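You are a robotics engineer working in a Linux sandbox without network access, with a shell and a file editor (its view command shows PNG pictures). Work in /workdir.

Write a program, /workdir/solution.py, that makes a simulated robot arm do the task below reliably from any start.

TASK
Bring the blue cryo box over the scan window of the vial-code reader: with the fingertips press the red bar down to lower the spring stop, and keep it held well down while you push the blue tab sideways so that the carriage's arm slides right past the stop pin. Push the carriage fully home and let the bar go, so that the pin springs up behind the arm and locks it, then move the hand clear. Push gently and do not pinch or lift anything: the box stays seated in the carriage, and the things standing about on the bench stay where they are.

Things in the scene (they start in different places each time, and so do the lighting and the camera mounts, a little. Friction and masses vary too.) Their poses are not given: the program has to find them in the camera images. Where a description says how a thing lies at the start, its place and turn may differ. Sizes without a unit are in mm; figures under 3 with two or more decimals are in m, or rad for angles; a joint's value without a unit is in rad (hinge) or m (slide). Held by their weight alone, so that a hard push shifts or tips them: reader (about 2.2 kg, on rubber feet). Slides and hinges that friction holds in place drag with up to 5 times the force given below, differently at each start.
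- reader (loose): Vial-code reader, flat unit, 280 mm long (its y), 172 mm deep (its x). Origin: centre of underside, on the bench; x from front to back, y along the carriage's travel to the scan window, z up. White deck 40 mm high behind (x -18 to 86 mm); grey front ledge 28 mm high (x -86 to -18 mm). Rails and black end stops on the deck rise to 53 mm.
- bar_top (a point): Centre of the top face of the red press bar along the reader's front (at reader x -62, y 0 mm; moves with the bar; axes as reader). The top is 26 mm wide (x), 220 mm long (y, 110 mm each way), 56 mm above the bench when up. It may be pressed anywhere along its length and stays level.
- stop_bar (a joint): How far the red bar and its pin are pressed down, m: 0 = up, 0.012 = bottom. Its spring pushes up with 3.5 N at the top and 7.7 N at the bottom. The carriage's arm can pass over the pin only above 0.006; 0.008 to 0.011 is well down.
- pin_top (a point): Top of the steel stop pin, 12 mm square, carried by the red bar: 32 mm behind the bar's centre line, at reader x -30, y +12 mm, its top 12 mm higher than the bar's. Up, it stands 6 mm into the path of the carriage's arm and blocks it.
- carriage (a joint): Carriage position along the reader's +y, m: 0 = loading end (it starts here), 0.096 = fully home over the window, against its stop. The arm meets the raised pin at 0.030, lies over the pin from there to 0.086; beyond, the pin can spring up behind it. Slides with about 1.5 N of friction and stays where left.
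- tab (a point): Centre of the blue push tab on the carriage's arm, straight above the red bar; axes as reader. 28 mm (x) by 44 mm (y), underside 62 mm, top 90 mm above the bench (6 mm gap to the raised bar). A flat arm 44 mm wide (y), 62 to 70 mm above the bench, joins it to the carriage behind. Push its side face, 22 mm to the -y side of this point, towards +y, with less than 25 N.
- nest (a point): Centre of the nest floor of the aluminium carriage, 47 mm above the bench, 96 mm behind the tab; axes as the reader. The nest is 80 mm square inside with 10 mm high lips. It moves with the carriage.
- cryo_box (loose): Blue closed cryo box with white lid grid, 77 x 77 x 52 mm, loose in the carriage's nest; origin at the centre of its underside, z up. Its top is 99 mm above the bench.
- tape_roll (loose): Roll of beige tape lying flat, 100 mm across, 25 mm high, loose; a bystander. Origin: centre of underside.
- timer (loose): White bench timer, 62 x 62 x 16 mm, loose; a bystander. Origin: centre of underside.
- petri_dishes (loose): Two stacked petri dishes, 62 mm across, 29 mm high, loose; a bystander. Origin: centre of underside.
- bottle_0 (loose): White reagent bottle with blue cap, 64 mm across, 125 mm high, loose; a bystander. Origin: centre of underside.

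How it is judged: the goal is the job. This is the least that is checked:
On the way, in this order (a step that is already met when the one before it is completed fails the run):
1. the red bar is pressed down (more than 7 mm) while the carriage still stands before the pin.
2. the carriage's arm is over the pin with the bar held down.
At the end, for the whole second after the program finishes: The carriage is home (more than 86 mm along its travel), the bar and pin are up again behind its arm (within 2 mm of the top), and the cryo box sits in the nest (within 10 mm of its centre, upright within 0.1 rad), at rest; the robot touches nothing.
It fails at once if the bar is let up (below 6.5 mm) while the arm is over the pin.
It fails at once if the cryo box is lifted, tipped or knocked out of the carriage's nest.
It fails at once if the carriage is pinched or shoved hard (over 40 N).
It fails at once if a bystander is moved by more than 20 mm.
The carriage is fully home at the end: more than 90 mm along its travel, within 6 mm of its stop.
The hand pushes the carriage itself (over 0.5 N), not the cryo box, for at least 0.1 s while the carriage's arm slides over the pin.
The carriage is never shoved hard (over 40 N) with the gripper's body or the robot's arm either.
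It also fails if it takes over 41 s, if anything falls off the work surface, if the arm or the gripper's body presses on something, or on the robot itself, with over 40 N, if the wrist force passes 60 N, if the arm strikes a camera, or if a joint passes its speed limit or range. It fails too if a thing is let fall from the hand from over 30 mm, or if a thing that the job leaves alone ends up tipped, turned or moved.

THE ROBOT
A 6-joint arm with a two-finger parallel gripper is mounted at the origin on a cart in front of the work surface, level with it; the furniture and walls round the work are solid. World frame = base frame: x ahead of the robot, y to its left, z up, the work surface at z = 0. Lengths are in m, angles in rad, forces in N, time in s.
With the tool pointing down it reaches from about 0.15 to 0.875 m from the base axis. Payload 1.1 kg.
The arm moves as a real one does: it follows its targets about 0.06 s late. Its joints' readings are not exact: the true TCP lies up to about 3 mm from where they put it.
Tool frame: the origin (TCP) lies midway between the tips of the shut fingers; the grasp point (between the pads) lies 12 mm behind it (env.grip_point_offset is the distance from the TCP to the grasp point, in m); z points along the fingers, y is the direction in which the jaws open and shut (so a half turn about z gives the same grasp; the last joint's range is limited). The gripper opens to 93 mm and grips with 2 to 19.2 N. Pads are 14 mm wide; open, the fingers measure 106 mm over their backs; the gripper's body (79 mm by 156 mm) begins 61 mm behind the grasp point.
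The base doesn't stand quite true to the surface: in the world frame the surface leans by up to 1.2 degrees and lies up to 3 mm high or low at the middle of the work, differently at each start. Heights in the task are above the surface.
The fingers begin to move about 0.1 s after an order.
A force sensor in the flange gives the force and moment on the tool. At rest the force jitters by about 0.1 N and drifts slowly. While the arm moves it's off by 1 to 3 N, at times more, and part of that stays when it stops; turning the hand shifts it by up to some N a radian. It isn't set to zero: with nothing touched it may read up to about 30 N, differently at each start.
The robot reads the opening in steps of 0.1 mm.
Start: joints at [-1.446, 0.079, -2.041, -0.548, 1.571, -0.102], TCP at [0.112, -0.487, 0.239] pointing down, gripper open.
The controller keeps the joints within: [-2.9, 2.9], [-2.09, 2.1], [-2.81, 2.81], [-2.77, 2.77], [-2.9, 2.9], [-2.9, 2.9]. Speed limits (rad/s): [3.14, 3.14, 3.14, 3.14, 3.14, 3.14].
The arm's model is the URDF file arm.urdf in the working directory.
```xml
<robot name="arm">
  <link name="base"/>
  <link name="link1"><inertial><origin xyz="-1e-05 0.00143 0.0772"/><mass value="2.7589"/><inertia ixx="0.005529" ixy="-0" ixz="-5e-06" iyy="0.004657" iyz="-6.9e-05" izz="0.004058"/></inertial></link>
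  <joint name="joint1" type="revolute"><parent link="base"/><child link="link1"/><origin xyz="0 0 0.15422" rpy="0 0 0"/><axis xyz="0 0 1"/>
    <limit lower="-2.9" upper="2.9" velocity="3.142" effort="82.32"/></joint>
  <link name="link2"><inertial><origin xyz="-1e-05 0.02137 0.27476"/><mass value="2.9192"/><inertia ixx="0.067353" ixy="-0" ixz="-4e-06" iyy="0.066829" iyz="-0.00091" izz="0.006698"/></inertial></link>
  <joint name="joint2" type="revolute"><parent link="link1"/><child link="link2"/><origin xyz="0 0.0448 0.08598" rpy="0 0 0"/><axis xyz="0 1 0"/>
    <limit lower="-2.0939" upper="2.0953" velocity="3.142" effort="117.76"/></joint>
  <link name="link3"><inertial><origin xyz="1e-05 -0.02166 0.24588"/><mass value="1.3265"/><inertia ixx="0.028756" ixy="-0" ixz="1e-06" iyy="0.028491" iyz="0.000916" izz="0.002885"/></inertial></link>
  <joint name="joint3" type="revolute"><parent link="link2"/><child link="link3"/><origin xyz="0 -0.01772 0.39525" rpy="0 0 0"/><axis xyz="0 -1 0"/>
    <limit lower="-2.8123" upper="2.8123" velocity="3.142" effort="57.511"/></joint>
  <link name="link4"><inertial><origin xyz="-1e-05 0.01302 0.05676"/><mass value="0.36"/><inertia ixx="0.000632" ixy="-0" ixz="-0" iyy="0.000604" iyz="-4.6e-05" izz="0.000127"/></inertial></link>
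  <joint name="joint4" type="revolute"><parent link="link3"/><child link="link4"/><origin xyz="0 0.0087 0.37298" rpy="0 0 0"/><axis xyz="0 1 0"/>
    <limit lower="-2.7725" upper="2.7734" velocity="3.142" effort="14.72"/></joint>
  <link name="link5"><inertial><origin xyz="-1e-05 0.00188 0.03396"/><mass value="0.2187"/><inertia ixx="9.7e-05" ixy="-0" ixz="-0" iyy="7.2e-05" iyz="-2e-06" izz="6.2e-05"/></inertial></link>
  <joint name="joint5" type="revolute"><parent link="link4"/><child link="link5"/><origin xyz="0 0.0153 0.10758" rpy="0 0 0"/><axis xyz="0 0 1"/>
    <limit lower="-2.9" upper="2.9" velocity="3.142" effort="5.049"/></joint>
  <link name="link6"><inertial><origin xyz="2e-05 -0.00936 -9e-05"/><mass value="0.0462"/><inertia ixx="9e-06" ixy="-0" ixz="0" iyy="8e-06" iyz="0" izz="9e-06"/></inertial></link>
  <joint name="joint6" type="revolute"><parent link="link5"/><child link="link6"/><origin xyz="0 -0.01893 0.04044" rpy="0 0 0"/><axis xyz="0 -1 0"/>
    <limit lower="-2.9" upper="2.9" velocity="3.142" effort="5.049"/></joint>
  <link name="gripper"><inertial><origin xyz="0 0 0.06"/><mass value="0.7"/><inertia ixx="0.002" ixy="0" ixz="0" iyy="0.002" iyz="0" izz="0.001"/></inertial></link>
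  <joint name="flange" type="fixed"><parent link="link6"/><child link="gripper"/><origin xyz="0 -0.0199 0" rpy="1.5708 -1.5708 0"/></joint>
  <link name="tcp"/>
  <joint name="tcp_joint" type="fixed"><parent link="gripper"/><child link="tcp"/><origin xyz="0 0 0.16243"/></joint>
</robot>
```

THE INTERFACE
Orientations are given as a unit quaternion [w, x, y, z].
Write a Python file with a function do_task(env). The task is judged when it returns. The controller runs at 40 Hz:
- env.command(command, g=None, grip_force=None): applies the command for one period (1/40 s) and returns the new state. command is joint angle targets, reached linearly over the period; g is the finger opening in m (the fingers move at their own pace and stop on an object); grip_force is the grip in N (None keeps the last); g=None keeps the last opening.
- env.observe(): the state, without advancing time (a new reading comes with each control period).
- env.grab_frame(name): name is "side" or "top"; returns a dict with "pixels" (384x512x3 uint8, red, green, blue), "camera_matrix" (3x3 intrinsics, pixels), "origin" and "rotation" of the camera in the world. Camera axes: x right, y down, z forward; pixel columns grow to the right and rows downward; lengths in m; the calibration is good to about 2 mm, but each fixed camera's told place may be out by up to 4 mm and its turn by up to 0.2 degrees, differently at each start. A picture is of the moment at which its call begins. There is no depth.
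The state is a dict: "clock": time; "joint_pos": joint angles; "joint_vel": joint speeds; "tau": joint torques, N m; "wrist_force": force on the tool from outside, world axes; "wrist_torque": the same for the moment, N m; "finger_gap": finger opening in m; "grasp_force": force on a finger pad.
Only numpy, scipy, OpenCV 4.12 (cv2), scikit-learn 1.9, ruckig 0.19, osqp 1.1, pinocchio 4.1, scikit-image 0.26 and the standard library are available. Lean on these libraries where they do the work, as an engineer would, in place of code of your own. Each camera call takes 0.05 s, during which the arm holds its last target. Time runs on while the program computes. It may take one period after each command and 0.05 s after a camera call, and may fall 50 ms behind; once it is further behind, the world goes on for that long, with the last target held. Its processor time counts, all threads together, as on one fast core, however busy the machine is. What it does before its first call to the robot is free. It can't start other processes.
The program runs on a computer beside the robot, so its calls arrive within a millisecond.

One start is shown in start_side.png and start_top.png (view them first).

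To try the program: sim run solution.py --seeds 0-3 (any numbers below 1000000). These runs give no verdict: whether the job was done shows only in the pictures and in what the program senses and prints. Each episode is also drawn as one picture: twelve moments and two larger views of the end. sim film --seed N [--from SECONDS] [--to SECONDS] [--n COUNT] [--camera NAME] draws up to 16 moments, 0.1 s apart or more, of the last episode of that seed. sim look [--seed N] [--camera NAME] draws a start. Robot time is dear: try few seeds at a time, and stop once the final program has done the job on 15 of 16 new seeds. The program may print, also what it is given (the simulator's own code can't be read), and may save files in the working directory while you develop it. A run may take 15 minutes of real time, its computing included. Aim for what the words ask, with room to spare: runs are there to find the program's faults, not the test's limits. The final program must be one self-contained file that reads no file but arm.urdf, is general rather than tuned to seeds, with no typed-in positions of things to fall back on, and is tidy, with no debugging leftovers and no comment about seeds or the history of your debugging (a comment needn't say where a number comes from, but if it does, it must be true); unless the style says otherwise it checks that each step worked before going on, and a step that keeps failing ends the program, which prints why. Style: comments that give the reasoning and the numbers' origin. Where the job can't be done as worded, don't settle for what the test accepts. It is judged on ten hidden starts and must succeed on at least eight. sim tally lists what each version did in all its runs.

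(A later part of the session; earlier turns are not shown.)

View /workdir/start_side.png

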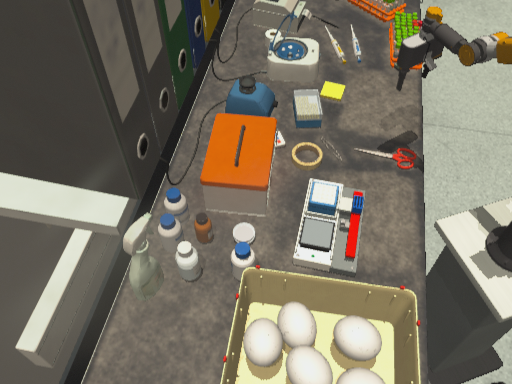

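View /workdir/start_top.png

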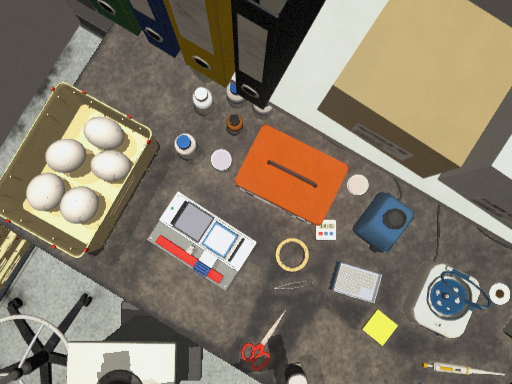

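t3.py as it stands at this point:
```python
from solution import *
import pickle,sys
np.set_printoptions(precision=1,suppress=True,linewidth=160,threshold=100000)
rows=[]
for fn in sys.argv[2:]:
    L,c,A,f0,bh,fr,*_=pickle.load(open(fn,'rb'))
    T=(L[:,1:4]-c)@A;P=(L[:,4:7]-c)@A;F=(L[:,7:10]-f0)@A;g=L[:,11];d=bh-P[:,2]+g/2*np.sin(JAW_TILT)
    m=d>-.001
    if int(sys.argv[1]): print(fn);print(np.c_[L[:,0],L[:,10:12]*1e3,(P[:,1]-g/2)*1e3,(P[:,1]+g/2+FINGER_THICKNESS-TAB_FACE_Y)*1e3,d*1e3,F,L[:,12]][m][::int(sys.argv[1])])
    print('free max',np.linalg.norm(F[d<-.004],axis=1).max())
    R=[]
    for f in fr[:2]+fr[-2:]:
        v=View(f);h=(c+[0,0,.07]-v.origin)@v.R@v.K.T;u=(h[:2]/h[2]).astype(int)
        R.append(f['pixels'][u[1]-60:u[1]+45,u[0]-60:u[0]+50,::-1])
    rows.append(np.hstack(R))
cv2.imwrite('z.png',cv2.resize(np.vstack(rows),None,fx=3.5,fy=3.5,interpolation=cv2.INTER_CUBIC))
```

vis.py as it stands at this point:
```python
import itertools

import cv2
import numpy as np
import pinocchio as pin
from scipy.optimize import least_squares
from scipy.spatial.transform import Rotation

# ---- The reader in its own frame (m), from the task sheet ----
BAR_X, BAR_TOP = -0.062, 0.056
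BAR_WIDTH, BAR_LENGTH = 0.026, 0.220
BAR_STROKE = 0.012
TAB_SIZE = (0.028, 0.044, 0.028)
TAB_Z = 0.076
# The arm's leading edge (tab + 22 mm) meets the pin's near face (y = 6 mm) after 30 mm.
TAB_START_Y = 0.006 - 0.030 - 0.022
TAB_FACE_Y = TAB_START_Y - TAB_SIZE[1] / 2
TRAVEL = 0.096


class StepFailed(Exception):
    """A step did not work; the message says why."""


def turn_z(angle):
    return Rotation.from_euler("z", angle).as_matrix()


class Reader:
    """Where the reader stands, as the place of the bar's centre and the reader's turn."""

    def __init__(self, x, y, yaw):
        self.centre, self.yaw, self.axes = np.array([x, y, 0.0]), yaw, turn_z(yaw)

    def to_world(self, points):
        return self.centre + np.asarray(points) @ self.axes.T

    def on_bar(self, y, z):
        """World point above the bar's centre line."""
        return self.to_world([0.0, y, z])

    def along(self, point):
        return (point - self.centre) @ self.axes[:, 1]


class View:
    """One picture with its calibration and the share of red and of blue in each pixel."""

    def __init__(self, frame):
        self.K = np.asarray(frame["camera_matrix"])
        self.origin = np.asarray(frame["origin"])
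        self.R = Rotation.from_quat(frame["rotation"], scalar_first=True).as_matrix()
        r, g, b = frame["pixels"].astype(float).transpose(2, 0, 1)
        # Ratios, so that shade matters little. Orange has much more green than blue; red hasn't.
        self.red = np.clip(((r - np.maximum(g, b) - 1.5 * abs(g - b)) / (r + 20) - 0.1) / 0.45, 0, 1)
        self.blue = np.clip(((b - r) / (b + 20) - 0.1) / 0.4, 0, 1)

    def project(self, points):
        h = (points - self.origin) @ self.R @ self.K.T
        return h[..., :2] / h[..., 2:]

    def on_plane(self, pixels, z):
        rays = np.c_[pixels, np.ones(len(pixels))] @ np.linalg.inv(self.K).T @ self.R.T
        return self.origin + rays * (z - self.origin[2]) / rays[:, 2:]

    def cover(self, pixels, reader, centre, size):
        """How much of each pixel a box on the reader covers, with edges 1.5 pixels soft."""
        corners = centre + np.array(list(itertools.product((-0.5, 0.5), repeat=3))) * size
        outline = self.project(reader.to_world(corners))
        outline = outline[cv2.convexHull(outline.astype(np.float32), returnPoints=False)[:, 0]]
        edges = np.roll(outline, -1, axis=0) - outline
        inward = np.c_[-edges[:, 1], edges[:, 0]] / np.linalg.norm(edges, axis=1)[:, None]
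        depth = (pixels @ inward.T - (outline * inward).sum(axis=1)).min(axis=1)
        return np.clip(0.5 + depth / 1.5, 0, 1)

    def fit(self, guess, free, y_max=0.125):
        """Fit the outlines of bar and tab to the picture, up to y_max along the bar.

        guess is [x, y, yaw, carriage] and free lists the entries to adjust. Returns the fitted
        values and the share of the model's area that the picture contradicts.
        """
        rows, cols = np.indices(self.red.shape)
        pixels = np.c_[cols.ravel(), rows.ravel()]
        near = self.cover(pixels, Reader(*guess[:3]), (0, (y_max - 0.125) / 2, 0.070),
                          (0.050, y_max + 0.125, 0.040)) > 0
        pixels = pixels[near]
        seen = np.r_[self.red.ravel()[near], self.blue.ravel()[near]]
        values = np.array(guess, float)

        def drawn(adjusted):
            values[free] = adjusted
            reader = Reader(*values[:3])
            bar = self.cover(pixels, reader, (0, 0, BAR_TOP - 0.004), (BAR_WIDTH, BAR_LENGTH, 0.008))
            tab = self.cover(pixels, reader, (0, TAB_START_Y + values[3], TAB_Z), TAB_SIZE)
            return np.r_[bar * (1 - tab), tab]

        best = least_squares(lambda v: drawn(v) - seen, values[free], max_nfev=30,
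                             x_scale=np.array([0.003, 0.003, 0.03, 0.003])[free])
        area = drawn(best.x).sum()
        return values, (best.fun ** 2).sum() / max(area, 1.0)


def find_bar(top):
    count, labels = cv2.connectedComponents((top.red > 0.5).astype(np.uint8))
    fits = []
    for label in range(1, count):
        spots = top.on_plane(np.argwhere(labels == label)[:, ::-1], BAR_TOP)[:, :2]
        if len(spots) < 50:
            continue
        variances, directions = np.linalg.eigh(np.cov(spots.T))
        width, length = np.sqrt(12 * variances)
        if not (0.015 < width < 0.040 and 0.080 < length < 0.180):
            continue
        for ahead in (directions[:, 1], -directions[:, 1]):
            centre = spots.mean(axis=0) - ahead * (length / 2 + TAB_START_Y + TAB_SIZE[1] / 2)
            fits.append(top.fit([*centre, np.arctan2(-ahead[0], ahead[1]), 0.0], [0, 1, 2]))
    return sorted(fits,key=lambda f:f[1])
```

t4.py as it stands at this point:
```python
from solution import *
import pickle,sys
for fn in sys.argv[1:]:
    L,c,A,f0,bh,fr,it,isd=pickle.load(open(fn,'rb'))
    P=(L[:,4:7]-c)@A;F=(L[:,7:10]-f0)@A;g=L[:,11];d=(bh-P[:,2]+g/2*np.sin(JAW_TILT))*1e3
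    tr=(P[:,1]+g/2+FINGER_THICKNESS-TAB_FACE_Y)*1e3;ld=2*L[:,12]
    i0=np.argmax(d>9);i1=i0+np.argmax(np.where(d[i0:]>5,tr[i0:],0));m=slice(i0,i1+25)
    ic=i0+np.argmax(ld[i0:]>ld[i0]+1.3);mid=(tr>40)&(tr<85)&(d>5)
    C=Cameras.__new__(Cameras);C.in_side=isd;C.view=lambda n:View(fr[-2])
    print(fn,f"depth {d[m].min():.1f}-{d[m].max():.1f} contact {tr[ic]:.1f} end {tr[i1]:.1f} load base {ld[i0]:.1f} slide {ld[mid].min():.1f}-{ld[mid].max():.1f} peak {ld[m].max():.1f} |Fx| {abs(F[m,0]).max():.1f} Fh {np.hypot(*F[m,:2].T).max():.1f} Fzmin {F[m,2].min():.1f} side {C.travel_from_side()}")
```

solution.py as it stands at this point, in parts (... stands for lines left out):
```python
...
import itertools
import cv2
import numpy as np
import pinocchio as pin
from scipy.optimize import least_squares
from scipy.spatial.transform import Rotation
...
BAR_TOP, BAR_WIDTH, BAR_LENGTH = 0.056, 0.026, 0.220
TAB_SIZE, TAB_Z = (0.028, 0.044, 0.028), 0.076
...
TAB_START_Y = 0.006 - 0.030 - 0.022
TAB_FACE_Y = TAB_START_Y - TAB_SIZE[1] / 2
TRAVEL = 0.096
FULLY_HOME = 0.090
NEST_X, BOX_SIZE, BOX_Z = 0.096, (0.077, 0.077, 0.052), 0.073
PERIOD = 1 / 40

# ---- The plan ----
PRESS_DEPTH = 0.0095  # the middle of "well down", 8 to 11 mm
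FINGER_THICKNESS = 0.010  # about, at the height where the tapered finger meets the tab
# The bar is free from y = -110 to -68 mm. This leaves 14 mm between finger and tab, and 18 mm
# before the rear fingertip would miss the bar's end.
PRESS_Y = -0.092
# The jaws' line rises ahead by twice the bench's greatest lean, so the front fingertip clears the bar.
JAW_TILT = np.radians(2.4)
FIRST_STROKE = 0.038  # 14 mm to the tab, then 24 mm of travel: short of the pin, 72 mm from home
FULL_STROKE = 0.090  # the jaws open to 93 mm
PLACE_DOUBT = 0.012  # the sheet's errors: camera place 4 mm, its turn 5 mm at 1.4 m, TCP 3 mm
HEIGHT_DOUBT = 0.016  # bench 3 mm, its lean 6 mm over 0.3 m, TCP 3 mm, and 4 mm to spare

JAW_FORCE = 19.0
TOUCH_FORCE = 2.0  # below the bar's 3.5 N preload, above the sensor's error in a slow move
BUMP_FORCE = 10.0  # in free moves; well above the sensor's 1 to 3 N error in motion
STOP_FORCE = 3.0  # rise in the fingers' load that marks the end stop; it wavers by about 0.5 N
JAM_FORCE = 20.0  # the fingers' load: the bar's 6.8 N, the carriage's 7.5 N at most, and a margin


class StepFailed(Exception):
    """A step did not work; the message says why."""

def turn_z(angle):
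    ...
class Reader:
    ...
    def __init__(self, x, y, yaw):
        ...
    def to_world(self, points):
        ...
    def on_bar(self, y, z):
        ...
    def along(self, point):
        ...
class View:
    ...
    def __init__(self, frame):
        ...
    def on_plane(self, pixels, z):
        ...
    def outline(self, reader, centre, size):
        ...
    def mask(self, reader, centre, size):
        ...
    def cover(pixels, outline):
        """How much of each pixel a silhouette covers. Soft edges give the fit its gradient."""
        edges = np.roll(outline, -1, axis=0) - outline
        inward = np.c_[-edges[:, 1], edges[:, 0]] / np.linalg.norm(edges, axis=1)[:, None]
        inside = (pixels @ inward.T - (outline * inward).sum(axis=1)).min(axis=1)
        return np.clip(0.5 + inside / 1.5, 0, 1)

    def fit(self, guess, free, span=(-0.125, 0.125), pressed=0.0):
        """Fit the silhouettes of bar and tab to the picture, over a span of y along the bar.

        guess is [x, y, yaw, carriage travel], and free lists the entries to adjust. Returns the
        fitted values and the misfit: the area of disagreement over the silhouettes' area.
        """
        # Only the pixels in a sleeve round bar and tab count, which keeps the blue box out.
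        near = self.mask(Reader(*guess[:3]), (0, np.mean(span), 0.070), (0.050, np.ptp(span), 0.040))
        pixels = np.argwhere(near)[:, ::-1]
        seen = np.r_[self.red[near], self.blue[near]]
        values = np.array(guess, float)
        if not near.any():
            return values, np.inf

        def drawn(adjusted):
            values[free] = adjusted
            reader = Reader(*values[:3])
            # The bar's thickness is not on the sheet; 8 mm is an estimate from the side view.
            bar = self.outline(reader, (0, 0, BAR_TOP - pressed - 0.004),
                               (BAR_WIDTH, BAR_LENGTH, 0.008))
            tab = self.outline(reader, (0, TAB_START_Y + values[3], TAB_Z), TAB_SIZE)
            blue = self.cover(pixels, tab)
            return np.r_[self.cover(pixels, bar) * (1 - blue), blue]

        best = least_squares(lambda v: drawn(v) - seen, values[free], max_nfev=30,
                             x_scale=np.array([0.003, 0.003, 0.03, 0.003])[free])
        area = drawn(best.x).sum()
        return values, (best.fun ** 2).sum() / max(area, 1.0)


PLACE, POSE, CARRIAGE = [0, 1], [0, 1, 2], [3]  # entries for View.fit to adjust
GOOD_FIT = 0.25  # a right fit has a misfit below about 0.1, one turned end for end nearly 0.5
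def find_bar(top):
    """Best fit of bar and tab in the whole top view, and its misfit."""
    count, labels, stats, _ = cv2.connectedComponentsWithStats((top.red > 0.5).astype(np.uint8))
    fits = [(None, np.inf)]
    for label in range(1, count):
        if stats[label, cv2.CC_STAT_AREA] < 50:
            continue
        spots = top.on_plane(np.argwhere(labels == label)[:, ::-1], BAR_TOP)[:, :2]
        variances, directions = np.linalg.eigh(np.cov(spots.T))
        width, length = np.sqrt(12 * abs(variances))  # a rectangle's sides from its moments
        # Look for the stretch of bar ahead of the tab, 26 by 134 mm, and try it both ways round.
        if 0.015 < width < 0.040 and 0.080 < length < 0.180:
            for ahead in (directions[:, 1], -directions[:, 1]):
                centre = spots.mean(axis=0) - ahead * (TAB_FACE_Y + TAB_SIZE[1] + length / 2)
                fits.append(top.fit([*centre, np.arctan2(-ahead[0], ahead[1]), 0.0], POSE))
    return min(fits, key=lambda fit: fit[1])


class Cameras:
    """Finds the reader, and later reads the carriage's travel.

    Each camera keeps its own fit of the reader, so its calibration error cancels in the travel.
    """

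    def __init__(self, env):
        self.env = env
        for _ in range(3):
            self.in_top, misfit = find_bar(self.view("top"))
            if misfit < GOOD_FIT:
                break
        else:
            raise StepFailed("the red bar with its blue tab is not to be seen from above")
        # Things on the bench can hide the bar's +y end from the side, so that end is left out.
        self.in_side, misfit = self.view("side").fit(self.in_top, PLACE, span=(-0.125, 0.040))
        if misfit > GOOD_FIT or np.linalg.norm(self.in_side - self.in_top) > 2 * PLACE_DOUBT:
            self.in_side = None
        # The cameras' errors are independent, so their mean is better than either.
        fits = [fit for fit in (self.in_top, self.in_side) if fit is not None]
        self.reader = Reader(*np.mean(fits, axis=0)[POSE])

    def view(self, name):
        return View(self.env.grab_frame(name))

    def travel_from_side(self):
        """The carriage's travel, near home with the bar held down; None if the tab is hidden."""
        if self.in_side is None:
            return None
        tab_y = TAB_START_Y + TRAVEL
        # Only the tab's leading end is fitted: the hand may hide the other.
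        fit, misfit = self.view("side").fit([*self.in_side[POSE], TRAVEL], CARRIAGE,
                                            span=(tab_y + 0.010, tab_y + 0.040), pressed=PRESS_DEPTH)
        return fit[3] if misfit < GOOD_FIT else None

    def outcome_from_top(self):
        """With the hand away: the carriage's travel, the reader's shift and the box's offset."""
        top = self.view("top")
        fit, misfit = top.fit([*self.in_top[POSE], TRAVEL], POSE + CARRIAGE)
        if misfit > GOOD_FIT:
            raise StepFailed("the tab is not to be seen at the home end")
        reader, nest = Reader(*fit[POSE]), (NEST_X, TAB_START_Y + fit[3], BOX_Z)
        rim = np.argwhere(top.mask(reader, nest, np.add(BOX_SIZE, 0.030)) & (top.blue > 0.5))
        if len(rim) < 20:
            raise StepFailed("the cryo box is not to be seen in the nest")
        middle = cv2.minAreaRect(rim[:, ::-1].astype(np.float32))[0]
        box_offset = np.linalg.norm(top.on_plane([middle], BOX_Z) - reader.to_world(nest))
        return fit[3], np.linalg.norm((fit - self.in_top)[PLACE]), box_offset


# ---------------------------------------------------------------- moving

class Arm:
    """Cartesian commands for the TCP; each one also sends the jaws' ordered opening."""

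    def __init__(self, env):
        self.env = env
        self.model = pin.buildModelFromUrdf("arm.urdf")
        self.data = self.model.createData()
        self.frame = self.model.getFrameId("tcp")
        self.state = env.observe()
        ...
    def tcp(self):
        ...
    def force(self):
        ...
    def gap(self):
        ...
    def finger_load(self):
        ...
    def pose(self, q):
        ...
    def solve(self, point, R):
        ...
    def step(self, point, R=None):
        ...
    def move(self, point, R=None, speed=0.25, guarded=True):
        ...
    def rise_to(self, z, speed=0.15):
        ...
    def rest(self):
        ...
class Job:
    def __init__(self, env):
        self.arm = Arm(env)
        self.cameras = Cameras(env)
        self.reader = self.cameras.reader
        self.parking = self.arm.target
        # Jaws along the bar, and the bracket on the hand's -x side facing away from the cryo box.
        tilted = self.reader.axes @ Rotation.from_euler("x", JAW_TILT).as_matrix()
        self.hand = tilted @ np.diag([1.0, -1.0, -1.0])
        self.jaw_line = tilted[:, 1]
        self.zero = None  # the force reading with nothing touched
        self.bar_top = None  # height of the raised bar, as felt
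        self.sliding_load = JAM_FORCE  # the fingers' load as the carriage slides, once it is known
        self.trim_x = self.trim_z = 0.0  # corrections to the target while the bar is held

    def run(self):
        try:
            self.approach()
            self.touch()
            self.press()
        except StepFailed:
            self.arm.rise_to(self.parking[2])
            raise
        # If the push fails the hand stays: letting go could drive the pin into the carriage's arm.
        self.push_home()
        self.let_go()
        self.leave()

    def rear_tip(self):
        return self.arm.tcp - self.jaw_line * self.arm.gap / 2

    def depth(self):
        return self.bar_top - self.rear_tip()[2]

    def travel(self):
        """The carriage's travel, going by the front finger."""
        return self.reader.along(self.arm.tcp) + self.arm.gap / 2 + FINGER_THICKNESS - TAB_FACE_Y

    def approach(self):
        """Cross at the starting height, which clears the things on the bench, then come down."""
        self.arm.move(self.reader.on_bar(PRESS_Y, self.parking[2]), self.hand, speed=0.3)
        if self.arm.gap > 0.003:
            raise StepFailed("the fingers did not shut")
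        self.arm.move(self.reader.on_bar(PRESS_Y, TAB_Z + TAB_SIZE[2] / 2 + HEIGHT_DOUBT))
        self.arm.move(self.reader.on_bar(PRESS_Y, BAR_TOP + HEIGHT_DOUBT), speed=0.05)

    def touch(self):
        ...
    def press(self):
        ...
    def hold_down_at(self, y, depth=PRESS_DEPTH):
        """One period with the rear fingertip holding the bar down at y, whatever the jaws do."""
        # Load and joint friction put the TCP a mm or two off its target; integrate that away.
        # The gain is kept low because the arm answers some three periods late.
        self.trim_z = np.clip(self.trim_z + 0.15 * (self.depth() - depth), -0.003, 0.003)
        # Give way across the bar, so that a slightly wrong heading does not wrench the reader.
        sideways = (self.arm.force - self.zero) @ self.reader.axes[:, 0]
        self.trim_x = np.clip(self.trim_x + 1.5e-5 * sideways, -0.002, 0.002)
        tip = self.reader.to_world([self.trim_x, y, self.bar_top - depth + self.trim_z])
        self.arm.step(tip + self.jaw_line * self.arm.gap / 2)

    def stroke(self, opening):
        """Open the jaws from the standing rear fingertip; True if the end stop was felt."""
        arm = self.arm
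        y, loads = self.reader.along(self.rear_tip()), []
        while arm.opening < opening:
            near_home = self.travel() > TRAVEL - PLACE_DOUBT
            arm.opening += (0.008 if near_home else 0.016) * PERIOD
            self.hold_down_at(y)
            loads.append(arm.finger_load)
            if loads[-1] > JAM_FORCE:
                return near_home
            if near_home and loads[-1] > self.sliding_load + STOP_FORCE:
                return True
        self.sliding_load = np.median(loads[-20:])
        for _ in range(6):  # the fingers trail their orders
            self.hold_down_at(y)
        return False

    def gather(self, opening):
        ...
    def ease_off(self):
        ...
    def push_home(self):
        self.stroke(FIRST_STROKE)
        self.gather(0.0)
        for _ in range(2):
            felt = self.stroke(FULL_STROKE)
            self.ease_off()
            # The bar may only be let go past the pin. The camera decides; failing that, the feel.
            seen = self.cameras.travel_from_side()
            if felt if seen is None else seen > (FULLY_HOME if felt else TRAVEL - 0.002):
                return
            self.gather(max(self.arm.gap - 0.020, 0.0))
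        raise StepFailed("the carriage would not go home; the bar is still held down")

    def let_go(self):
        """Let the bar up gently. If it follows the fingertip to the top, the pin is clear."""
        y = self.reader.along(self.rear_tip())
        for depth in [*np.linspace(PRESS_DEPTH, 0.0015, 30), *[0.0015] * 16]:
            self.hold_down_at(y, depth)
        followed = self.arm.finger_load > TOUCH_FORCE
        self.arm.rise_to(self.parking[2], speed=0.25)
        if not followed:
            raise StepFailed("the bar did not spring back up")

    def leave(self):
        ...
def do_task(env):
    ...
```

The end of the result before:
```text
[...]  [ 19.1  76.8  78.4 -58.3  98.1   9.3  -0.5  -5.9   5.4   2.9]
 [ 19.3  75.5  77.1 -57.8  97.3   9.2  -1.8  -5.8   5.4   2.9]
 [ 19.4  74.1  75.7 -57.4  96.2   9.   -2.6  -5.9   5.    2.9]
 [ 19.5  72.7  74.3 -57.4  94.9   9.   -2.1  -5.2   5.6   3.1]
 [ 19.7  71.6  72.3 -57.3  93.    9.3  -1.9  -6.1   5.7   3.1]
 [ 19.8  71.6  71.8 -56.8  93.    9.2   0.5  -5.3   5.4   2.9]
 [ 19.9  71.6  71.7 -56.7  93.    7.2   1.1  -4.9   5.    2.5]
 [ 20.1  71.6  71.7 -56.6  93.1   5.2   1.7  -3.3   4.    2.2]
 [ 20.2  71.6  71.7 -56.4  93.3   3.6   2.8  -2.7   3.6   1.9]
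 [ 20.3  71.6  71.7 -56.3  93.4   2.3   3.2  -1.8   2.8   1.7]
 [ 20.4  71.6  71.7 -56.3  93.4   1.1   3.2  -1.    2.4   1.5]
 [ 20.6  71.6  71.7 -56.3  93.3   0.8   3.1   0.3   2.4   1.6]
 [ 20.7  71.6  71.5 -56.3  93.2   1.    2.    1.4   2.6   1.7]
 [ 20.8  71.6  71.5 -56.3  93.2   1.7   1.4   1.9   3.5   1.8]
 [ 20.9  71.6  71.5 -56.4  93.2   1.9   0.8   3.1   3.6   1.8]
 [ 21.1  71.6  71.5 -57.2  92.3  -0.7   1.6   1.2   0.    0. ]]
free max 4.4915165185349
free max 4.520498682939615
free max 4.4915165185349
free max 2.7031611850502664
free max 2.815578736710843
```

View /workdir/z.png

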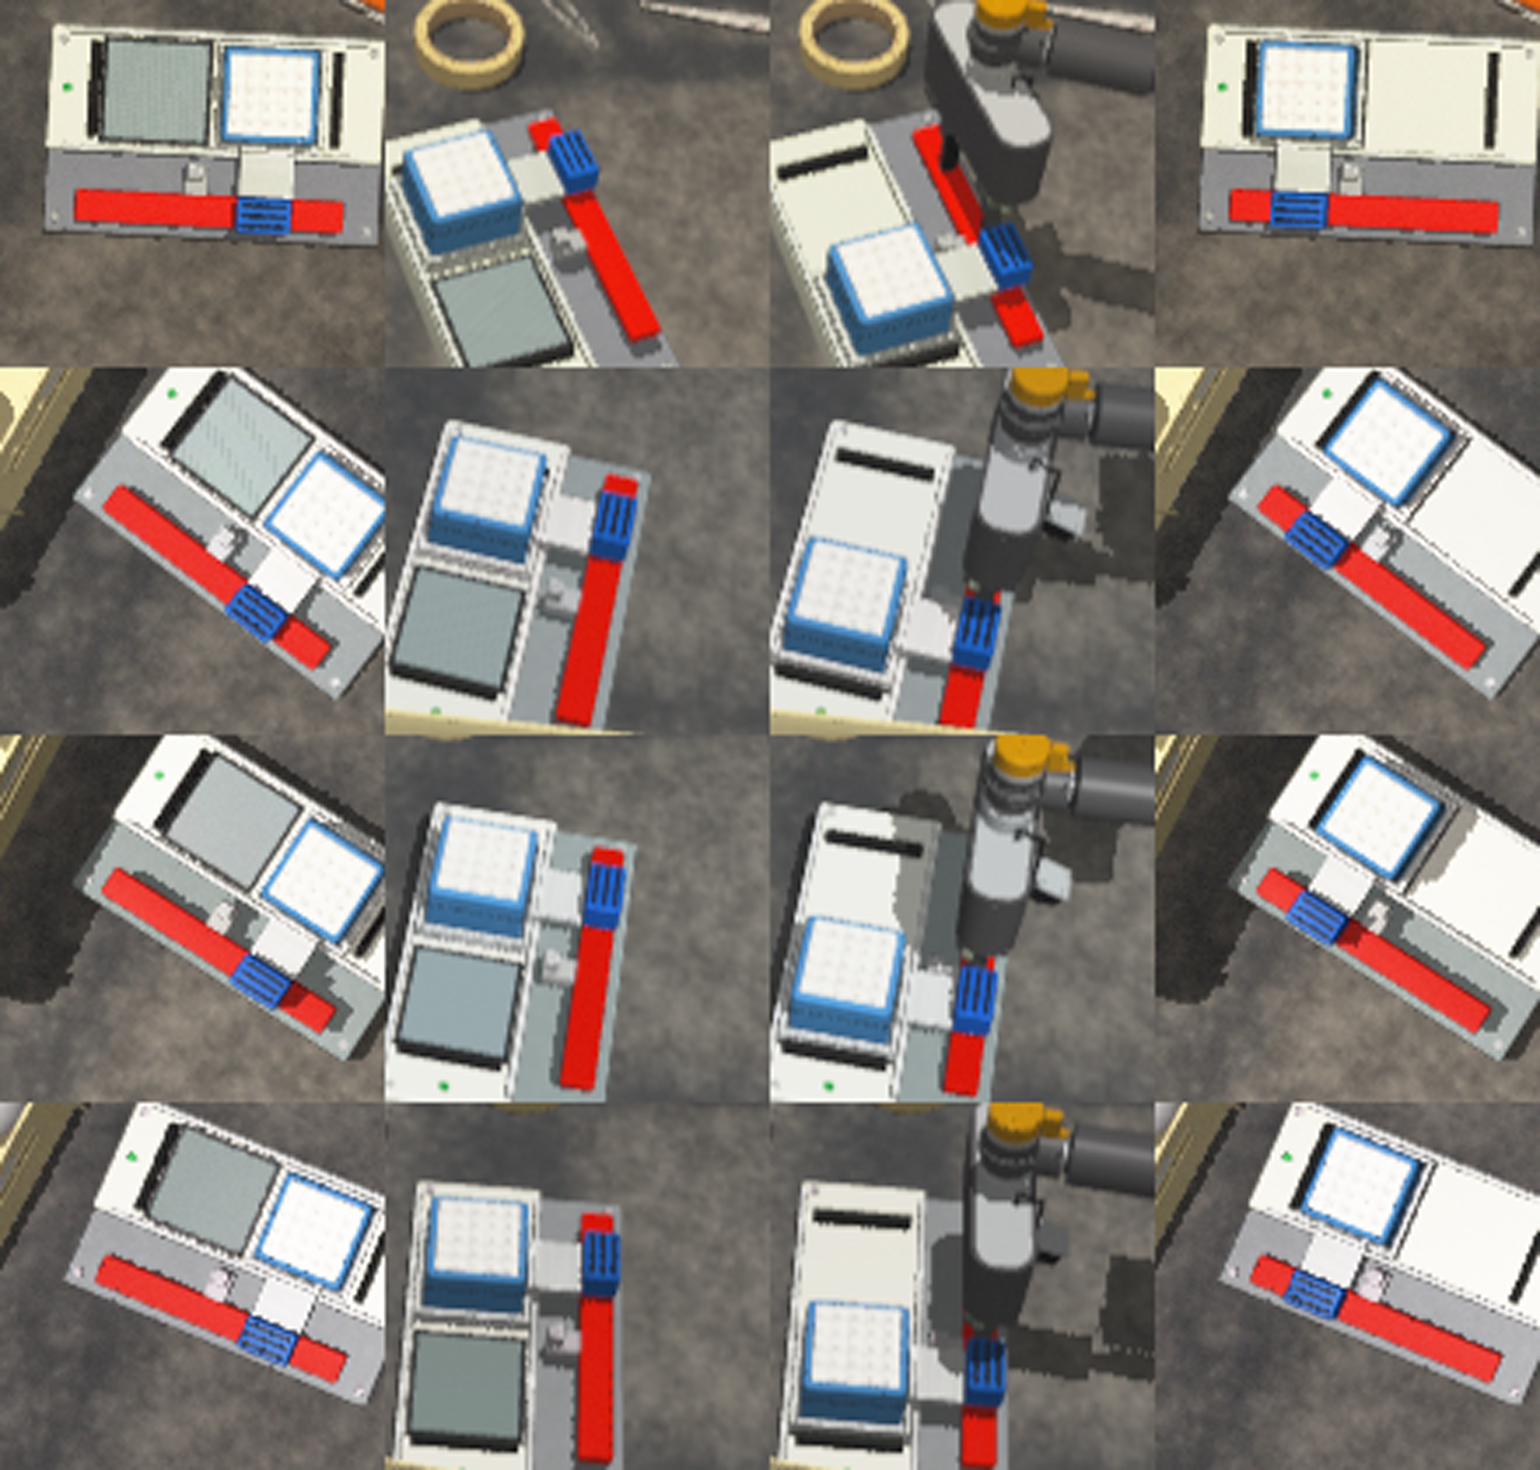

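```bash
cd /workdir; python t3.py 3 data/r42773.pkl | awk '{gsub(/[\[\]]/," ")} ($1>9.9&&$1<11.4)||($1>18.5&&$1<20.5)'; echo; python t3.py 6 data/r48062.pkl | awk '{gsub(/[\[\]]/," ")} ($1>18.5&&$1<22)'
```

```text
   10.   37.6  35.3 -93.2  20.1   9.4  -1.5  -4.5  -1.1   6.2 
   10.1  38.4  36.5 -93.2  21.3   9.4  -1.1  -4.6  -1.7   6.3 
   10.2  38.4  37.7 -93.2  22.5   9.4  -0.9  -4.7  -1.2   6.4 
   10.2  38.1  38.2 -93.2  23.    9.2  -1.6  -6.3  -1.1   6.2 
   10.3  36.9  38.3 -93.2  23.1   9.2  -1.9  -5.5  -0.6   6.3 
   10.4  35.7  37.6 -93.   22.6   8.9  -3.8  -3.2   5.6   2.8 
   10.5  34.5  36.7 -92.8  21.9   8.4  -3.2  -3.8   5.6   2.7 
   10.6  33.3  35.5 -92.4  21.1   8.1  -2.3  -3.7   5.4   2.6 
   10.6  32.1  34.2 -91.8  20.4   7.9  -1.2  -4.3   4.9   2.6 
   10.7  30.9  33.1 -90.9  20.2   7.7  -1.   -4.3   5.3   2.6 
   10.8  29.7  31.9 -90.   19.9   7.8  -0.9  -4.8   5.6   2.8 
   10.8  28.5  30.6 -88.9  19.7   8.   -0.2  -4.6   5.9   2.8 
   10.9  27.3  29.5 -87.7  19.7   8.1   0.4  -5.    5.6   2.8 
   11.   26.1  28.3 -86.5  19.8   8.2   0.5  -5.3   5.7   2.8 
   11.1  24.9  27.1 -85.4  19.8   8.4   0.5  -5.    5.9   2.9 
   11.2  23.7  25.9 -84.1  19.8   8.5   0.7  -5.2   5.3   2.9 
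   11.2  22.5  24.7 -82.9  19.8   8.7   0.4  -5.6   5.8   2.9 
   11.3  21.3  23.5 -81.7  19.8   8.9   0.4  -5.6   5.7   3.  
   18.6  79.6  78.4 -58.6  97.8   9.5   4.9  -4.4  -1.    6.2 
   18.6  80.2  79.  -58.6  98.4   9.5   5.   -4.4  -0.9   6.2 
   18.7  80.8  79.6 -58.6  99.    9.5   5.4  -4.7  -1.4   6.4 
   18.8  79.9  80.1 -58.8  99.3   9.5   5.7  -6.4  -2.3   8.3 
   18.9  79.1  80.7 -59.3  99.3   9.4   6.4  -8.1  -2.5   9.3 
   18.9  78.3  79.8 -59.1  98.7   9.    0.9  -5.2   5.4   2.8 
   19.   77.4  79.  -58.9  98.    8.8   0.5  -6.3   5.7   2.7 
   19.1  76.6  78.1 -58.8  97.3   8.7   1.   -5.8   5.4   2.7 
   19.2  75.8  77.4 -58.7  96.7   8.6   0.8  -5.8   5.7   2.7 
   19.2  75.   76.5 -58.7  95.8   8.7   0.7  -5.6   6.5   2.9 
   19.3  74.1  75.7 -58.7  95.    9.    0.6  -5.3   6.    3.  
   19.4  73.3  74.8 -58.7  94.1   9.3   1.   -5.2   6.    3.  
   19.5  72.5  74.  -58.7  93.3   9.4   0.7  -5.1   6.    3.  
   19.6  71.9  72.6 -58.7  91.9   9.5   0.6  -5.8   5.9   2.8 
   19.7  71.9  72.1 -58.7  91.4   9.4   0.1  -3.9   6.4   3.  
   19.8  71.9  72.  -58.7  91.3   9.3   1.3  -4.7   5.4   2.8 
   19.8  71.9  72.  -58.7  91.3   8.1   1.8  -4.8   5.    2.6 
   19.9  71.9  72.  -58.6  91.3   6.6   1.5  -4.6   4.3   2.3 
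   20.   71.9  72.  -58.3  91.7   5.5   1.4  -4.2   4.1   2.2 
   20.1  71.9  72.  -58.2  91.8   4.7   1.4  -3.9   3.7   2.  
   20.1  71.9  72.  -58.1  91.8   3.8   1.5  -3.2   3.5   1.9 
   20.2  71.9  72.  -58.1  91.9   2.9   1.8  -2.7   3.6   1.7 
   20.3  71.9  72.  -58.   92.    2.    1.9  -2.3   2.8   1.6 
   20.4  71.9  72.  -58.   92.    1.1   2.1  -2.3   2.1   1.4 
   20.4  71.9  72.  -58.   92.    0.7   2.1  -1.5   2.1   1.4 

   18.6  69.6  68.1 -60.4  85.6   9.5   5.9  -3.3  -1.8   6.6 
   18.7  70.8  69.5 -60.4  87.1   9.5   5.8  -3.4  -2.    6.5 
   18.9  72.   70.8 -60.4  88.4   9.5   5.5  -3.4  -1.9   6.6 
   19.   73.2  72.  -60.4  89.6   9.5   5.8  -3.6  -1.7   6.7 
   19.2  74.4  73.1 -60.4  90.8   9.5   5.5  -3.7  -1.8   6.7 
   19.3  75.6  74.4 -60.4  92.    9.5   5.4  -3.8  -1.5   6.6 
   19.5  76.8  75.6 -60.4  93.2   9.5   5.3  -3.7  -1.2   6.6 
   19.6  78.   76.7 -60.4  94.4   9.5   5.3  -3.9  -1.5   6.7 
   19.8  79.2  78.  -60.4  95.6   9.5   5.7  -4.   -1.5   6.7 
   19.9  80.4  79.2 -60.4  96.8   9.5   5.4  -3.2  -1.1   6.6 
   20.1  81.6  80.3 -60.4  98.    9.5   5.1  -2.9  -1.6   6.7 
   20.2  82.8  81.6 -60.4  99.2   9.5   4.7  -3.3  -0.9   6.7 
   20.4  84.   82.8 -60.4 100.4   9.6   4.4  -3.4  -1.2   6.7 
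   20.5  85.2  84.  -60.8 101.2   9.5   4.2  -5.   -1.2   7.7 
   20.7  83.5  85.1 -62.  101.2   9.5   4.2  -3.6  -1.2   7.3 
   20.8  81.9  83.4 -61.4 100.    8.9  -0.8  -5.4   4.9   2.8 
   21.   80.2  81.8 -61.4  98.5   8.8  -0.8  -5.    5.    2.8 
   21.1  78.6  80.1 -61.4  96.8   8.7  -1.4  -4.9   5.5   3.  
   21.3  76.9  78.4 -61.3  95.1   9.2  -1.2  -5.2   5.7   3.1 
   21.5  76.4  76.5 -61.4  93.1   9.3  -1.2  -3.8   6.1   3.1 
   21.6  76.4  76.4 -61.4  93.    7.9   1.1  -4.3   5.    2.6 
   21.8  76.4  76.4 -61.3  93.1   5.4   1.7  -3.9   4.3   2.2 
   21.9  76.4  76.4 -61.   93.4   3.8   1.4  -3.6   3.6   2.
```

```bash
cd /workdir; python - <<'E'
s=open('solution.py').read()
def rep(a,b):
    global s
    assert s.count(a)==1,a
    s=s.replace(a,b)
def cut(a,b,new):
    global s
    i=s.index(a);j=s.index(b,i);s=s[:i]+new+s[j:]
cut('    def travel_from_side','    def outcome_from_top','')
cut('    """Finds the reader, and later','    def __init__(self, env):','    """Finds the reader at the start and checks the outcome at the end."""\n\n')
cut('        self.in_side, misfit','    def view(','''        in_side, misfit = self.view("side").fit(self.in_top, PLACE, span=(-0.125, 0.040))
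        agree = misfit < GOOD_FIT and np.linalg.norm(in_side - self.in_top) < 2 * PLACE_DOUBT
        # The cameras' errors are independent, so their mean is better than either.
        best = (self.in_top + in_side) / 2 if agree else self.in_top
        self.reader = Reader(*best[POSE])

''')
rep(', pressed=0.0','')
rep('''(0, 0, BAR_TOP - pressed - 0.004),
                               (BAR''','(0, 0, BAR_TOP - 0.004), (BAR')
cut('FINGER_THICKNESS =','# The bar is free','')
rep('This leaves 14 mm between finger and tab, and 18 mm\n# before','This leaves about 15 mm between finger and tab, and\n# 18 mm before')
cut('FIRST_STROKE =','FULL_STROKE','''FINDING_STROKE = 0.034  # 15 mm to the tab, up to 12 mm of doubt, and some mm of pushing it
PAUSE_AT = 0.026  # travel at which the rear finger is drawn along: just short of the pin (30 mm)
''')
cut('STOP_FORCE =','JAM_FORCE','''TAB_FORCE = 0.8  # rise in the fingers' load that shows the tab: half the carriage's least drag
STOP_FORCE = 2.5  # further rise that marks the end stop; sliding, the load wavers by about 0.5 N
''')
rep("        self.sliding_load = JAM_FORCE  # the fingers' load as the carriage slides, once it is known\n","        self.tab_met_at = None  # the front finger's y when it first met the tab\n        self.stop_load = JAM_FORCE  # the fingers' load at which a stroke ends\n")
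cut('    def travel(self)','    def approach','''    def front_y(self):
        return self.reader.along(self.arm.tcp) + self.arm.gap / 2

    def travel(self):
        """The carriage's travel, as long as the front finger is against the tab."""
        return self.front_y() - self.tab_met_at

''')
rep("-0.003, 0.003)","-0.0045, 0.0045)")
rep("put the TCP a mm or two off","put the TCP some mm off")
rep("        self.push_home()\n","        self.find_tab()\n        self.push_home()\n")
cut('    def stroke(','    def let_go','''    def find_tab(self):
        """Open the jaws until the tab is moving; note where it was met and how hard it drags."""
        arm = self.arm
        y, fronts, loads = self.reader.along(self.rear_tip()), [], []
        while arm.opening < FINDING_STROKE:
            arm.opening += JAW_SPEED * PERIOD
            self.hold_down_at(y)
            fronts.append(self.front_y())
            loads.append(arm.finger_load)
            if loads[-1] > JAM_FORCE:
                self.ease_off()
                raise StepFailed("the carriage will not move")
        free, sliding = np.median(loads[:8]), np.median(loads[-8:])
        if sliding - free < TAB_FORCE:
            raise StepFailed("the front finger did not meet the tab")
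        self.tab_met_at = fronts[np.flatnonzero(np.less(loads, (free + sliding) / 2))[-1]]
        self.stop_load = sliding + STOP_FORCE

    def stroke(self, travel):
        """Push the tab on to a travel, as far as the jaws reach; True if it came to a stop."""
        arm = self.arm
        y = self.reader.along(self.rear_tip())
        while self.travel() < travel and arm.opening < FULL_STROKE:
            # The fingers run on for 0.1 s after an order, so creep up to the end stop.
            near_home = self.travel() > TRAVEL - 0.005
            arm.opening += (0.003 if near_home else JAW_SPEED) * PERIOD
            self.hold_down_at(y)
            if arm.finger_load > self.stop_load:
                return True
        return False

    def close_jaws(self, by):
        """Order the jaws gradually closer, yielding once a period, until they have caught up."""
        start, end = self.arm.opening, max(self.arm.gap - by, 0.0)
        # As the arm's joints reverse, their friction lets the fingertip rise by 1 to 2 mm.
        self.trim_z -= 0.001
        for order in [*np.arange(start, end, -JAW_SPEED * PERIOD), *[end] * 8]:
            self.arm.opening = order
            yield

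    def gather(self, by):
        """Draw the rear fingertip along the pressed bar towards the front finger."""
        front_y = self.front_y()
        for _ in self.close_jaws(by):
            self.hold_down_at(front_y - self.arm.gap)

    def ease_off(self):
        """Take the front finger 8 mm back from the tab, so that it can rise without rubbing."""
        y = self.reader.along(self.rear_tip())
        for _ in self.close_jaws(0.008):
            self.hold_down_at(y)

    def push_home(self):
        self.stroke(PAUSE_AT)
        self.gather(self.arm.gap)
        for _ in range(2):
            self.stroke(TRAVEL + 0.002)  # felt or not, the stop cannot be further than this
            if self.travel() > TRAVEL - 0.003:
                self.ease_off()
                return
            self.gather(0.020)  # out of stroke, or stuck: unload the tab and win some reach
        raise StepFailed("the carriage would not go home; the bar is still held down")

''')
rep("self.stop_load = JAM_FORCE ","self.stop_load = None ")
rep("JAW_FORCE = 19.0\n","JAW_SPEED = 0.016  # m/s; the arm follows the jaws 0.06 s late, which is only 0.5 mm at this pace\nJAW_FORCE = 19.0  # about the gripper's greatest, so that the carriage's drag cannot stall it\n")
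open('solution.py','w').write(s)
E
sed -i 's/j.cameras.in_side/j.tab_met_at/' wrap.txt
sed -i 's/+FINGER_THICKNESS-TAB_FACE_Y/-isd/; /C=Cameras/d; s/ side {C.travel_from_side()}/ met {isd*1e3:.1f} gapmax {g[m].max()*1e3:.0f}/' t4.py; sed -i 's/FINGER_THICKNESS/.01/' t3.py
rm data/r*.pkl; cat solution.py wrap.txt > dev.py; sim run dev.py --seeds 1;sim run dev.py --seeds 4-6;python t4.py data/r*.pkl
```

```text
seed 1: ran (26.45 s)
  peaks (forces smoothed over 0.04 s; joint_speed as a share of its limit): {'wrist_N': 8.25, 'joint_speed': 0.24}
  printed:
    Done: carriage at 96.1 mm, box 0.8 mm off centre, reader moved by 0.1 mm.
    log 42773 0.061116019995089255
seed 1 drawn, picture: /workdir/pics/film_18_1.png
1 run
seed 4: ran (27.3 s)
  peaks (forces smoothed over 0.04 s; joint_speed as a share of its limit): {'wrist_N': 16.84, 'joint_speed': 0.25}
  printed:
    Done: carriage at 96.9 mm, box 1.3 mm off centre, reader moved by 0.5 mm.
    log 48586 0.06270284364997758
seed 5: ran (27.72 s)
  peaks (forces smoothed over 0.04 s; joint_speed as a share of its limit): {'wrist_N': 9.29, 'joint_speed': 0.25}
  printed:
    Done: carriage at 96.2 mm, box 1.2 mm off centre, reader moved by 0.1 mm.
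    log 47509 0.05855003249804569
seed 6: ran (27.07 s)
  peaks (forces smoothed over 0.04 s; joint_speed as a share of its limit): {'wrist_N': 8.15, 'joint_speed': 0.27}
  printed:
    Done: carriage at 97.1 mm, box 3.6 mm off centre, reader moved by 0.3 mm.
    log 44067 0.06370311210246737
seed 4 drawn, picture: /workdir/pics/film_21_4.png
seed 5 drawn, picture: /workdir/pics/film_21_5.png
seed 6 drawn, picture: /workdir/pics/film_21_6.png
3 run
data/r42773.pkl depth 8.0-10.4 contact 0.2 end 96.3 load base 6.0 slide 12.4-12.8 peak 18.3 |Fx| 5.2 Fh 8.0 Fzmin -2.2 met -75.0 gapmax 76
data/r44067.pkl depth 8.2-10.1 contact 0.1 end 96.2 load base 6.0 slide 11.8-12.5 peak 15.8 |Fx| 6.6 Fh 6.7 Fzmin -1.3 met -74.5 gapmax 74
data/r47509.pkl depth 8.5-10.0 contact 0.0 end 96.3 load base 6.0 slide 11.4-12.1 peak 19.8 |Fx| 5.9 Fh 7.8 Fzmin -0.9 met -73.3 gapmax 77
data/r48586.pkl depth 8.7-10.3 contact 0.4 end 96.7 load base 6.0 slide 10.3-11.2 peak 21.8 |Fx| 10.1 Fh 14.4 Fzmin -0.3 met -72.2 gapmax 74
```

```bash
cd /workdir; python t3.py 1 data/r48586.pkl | awk '{gsub(/[\[\]]/," ")} (NR%12==0)||($7*$7+$8*$8+$9*$9>130)'
```

View /workdir/pics/film_21_6.png

```text
    6.5   0.    0.4 -92.2 -13.8   0.8  -1.7  -0.6   3.3   1.6 
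    6.8   0.    0.4 -92.2 -13.8   2.1  -1.8  -0.3   4.    1.8 
    7.1   0.    0.4 -92.2 -13.8   6.1  -2.   -0.9   4.9   2.5 
    7.4   0.    0.4 -92.2 -13.8   9.1  -2.8  -0.6   5.9   3.  
    7.7   0.    0.4 -92.2 -13.8   9.3  -3.1  -0.5   5.8   3.  
    8.    3.2   1.2 -92.3 -13.2   9.3  -2.6   1.5   5.9   3.  
    8.3   8.    5.8 -92.4  -8.6   9.3  -2.3   2.4   5.6   3.  
    8.6  12.8  10.6 -92.4  -3.8   9.4  -1.1   1.9   5.4   3.  
    8.9  17.6  15.4 -92.4   1.    9.4  -0.6   1.3   5.8   3.  
    9.2  22.4  20.1 -92.4   5.8   9.5   0.3   1.8   6.4   3.1 
    9.5  27.2  24.9 -92.7  10.2   9.7   2.2   0.6   4.7   5.5 
    9.8  32.   29.7 -92.8  14.8   9.8   4.3   0.6   2.8   5.6 
   10.1  36.8  34.5 -93.5  19.   10.    3.3   1.1   2.    5.6 
   10.4  41.6  39.3 -93.7  23.6   9.8   1.9   0.1   0.5   5.3 
   10.7  46.4  44.1 -93.7  28.4   9.2  -0.9  -0.4   0.1   5.3 
   11.   49.2  48.9 -93.7  33.1   9.2  -7.9   0.4   5.4   5.4 
   11.3  44.4  46.6 -93.6  31.    8.8  -5.1  -3.6   5.1   2.7 
   11.6  39.6  41.9 -91.1  28.8   8.9  -1.1  -5.7   5.5   3.  
   11.9  34.8  37.  -86.4  28.6   9.5   0.3  -5.9   6.3   3.1 
   12.2  30.   32.2 -81.5  28.7   9.5  -0.1  -5.4   5.2   3.  
   12.5  25.2  27.5 -76.7  28.8   9.5   0.2  -5.2   5.3   2.9 
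   12.8  20.4  22.7 -71.8  28.9   9.5   0.   -5.7   5.5   2.9 
   13.1  15.6  17.8 -67.   28.8   9.5  -0.   -5.7   5.3   2.8 
   13.4  10.8  13.  -62.2  28.9   9.5  -0.2  -5.    5.6   2.9 
   13.7   6.    8.3 -57.4  28.9   9.5  -0.2  -5.3   5.6   2.8 
   14.    1.2   3.4 -52.5  28.9   9.5  -0.1  -5.4   5.6   2.8 
   14.3   0.8   0.4 -49.   29.4   9.5  -0.6  -4.2   5.4   3.  
   14.6   5.6   3.4 -49.2  32.2   9.5  -0.3   0.7   6.    3.  
   14.9  10.4   8.1 -49.4  36.6   9.7   2.2  -0.1   6.1   5.5 
   15.2  15.2  12.9 -49.5  41.5   9.9   3.4  -0.1   4.4   5.5 
   15.5  20.   17.7 -49.5  46.2  10.1   5.4   0.3   3.8   5.6 
   15.8  24.8  22.5 -49.7  50.8  10.2   4.7  -0.1   2.1   5.6 
   16.1  29.6  27.2 -49.9  55.4  10.2   3.9  -0.1   0.2   5.4 
   16.4  34.4  32.1 -50.   60.1   9.2   0.6  -1.6   0.4   5.2 
   16.7  39.2  36.9 -49.9  64.9   9.   -1.6  -1.3  -0.    5.2 
   17.   44.   41.8 -49.9  69.8   9.2  -4.8  -2.4   3.6   5.4 
   17.3  48.8  46.5 -49.9  74.6   9.5  -2.3  -2.2   3.7   5.5 
   17.6  53.6  51.3 -49.9  79.4   9.6   0.   -2.2   1.3   5.4 
   17.9  58.4  56.1 -49.9  84.2   9.5   0.8  -2.3   0.8   5.3 
   18.2  63.2  61.  -49.9  89.    9.6   1.7  -3.    0.5   5.5 
   18.5  68.   65.7 -49.9  93.8   9.6   1.4  -3.9  -0.2   5.4 
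   18.8  71.5  70.5 -49.8  98.7   9.5  -0.1  -3.8   0.1   5.3 
   19.1  72.4  72.  -49.8 100.2   9.5  -0.4  -5.9   0.6   5.4 
   19.4  73.3  72.8 -49.8 101.    9.5  -0.2  -5.8   0.1   5.3 
   19.7  74.2  73.8 -49.8 102.    9.4  -0.1  -5.7   0.4   5.3 
   20.   73.9  74.4 -49.9 102.5   9.6  -8.4  -9.7  11.1  10.  
   20.   73.5  74.4 -49.9 102.5   9.7 -10.1 -10.2  12.3  10.7 
   20.   73.1  74.4 -49.9 102.5   9.7  -9.2 -10.1  12.   10.9 
   20.1  72.7  74.3 -49.9 102.4   9.7  -8.2  -9.4  10.8   9.  
   20.1  72.3  74.1 -49.7 102.4   9.7  -7.2  -8.3  10.2   6.4 
   20.3  68.3  70.6 -48.5 100.1   9.4  -1.3  -5.6   5.4   2.9 
   20.6  66.2  66.4 -48.5  95.9   9.6  -0.9  -4.3   5.9   3.1 
   20.9  66.2  66.2 -48.4  95.9   6.8   0.9  -4.8   4.1   2.3 
   21.2  66.2  66.2 -47.9  96.3   3.1   2.8  -2.5   3.2   1.7 
   21.5  66.2  66.2 -47.7  96.5   0.9   2.4  -0.9   2.2   1.4 
   21.8  66.2  66.1 -47.8  96.4   1.6   2.1   0.6   3.1   1.7
```

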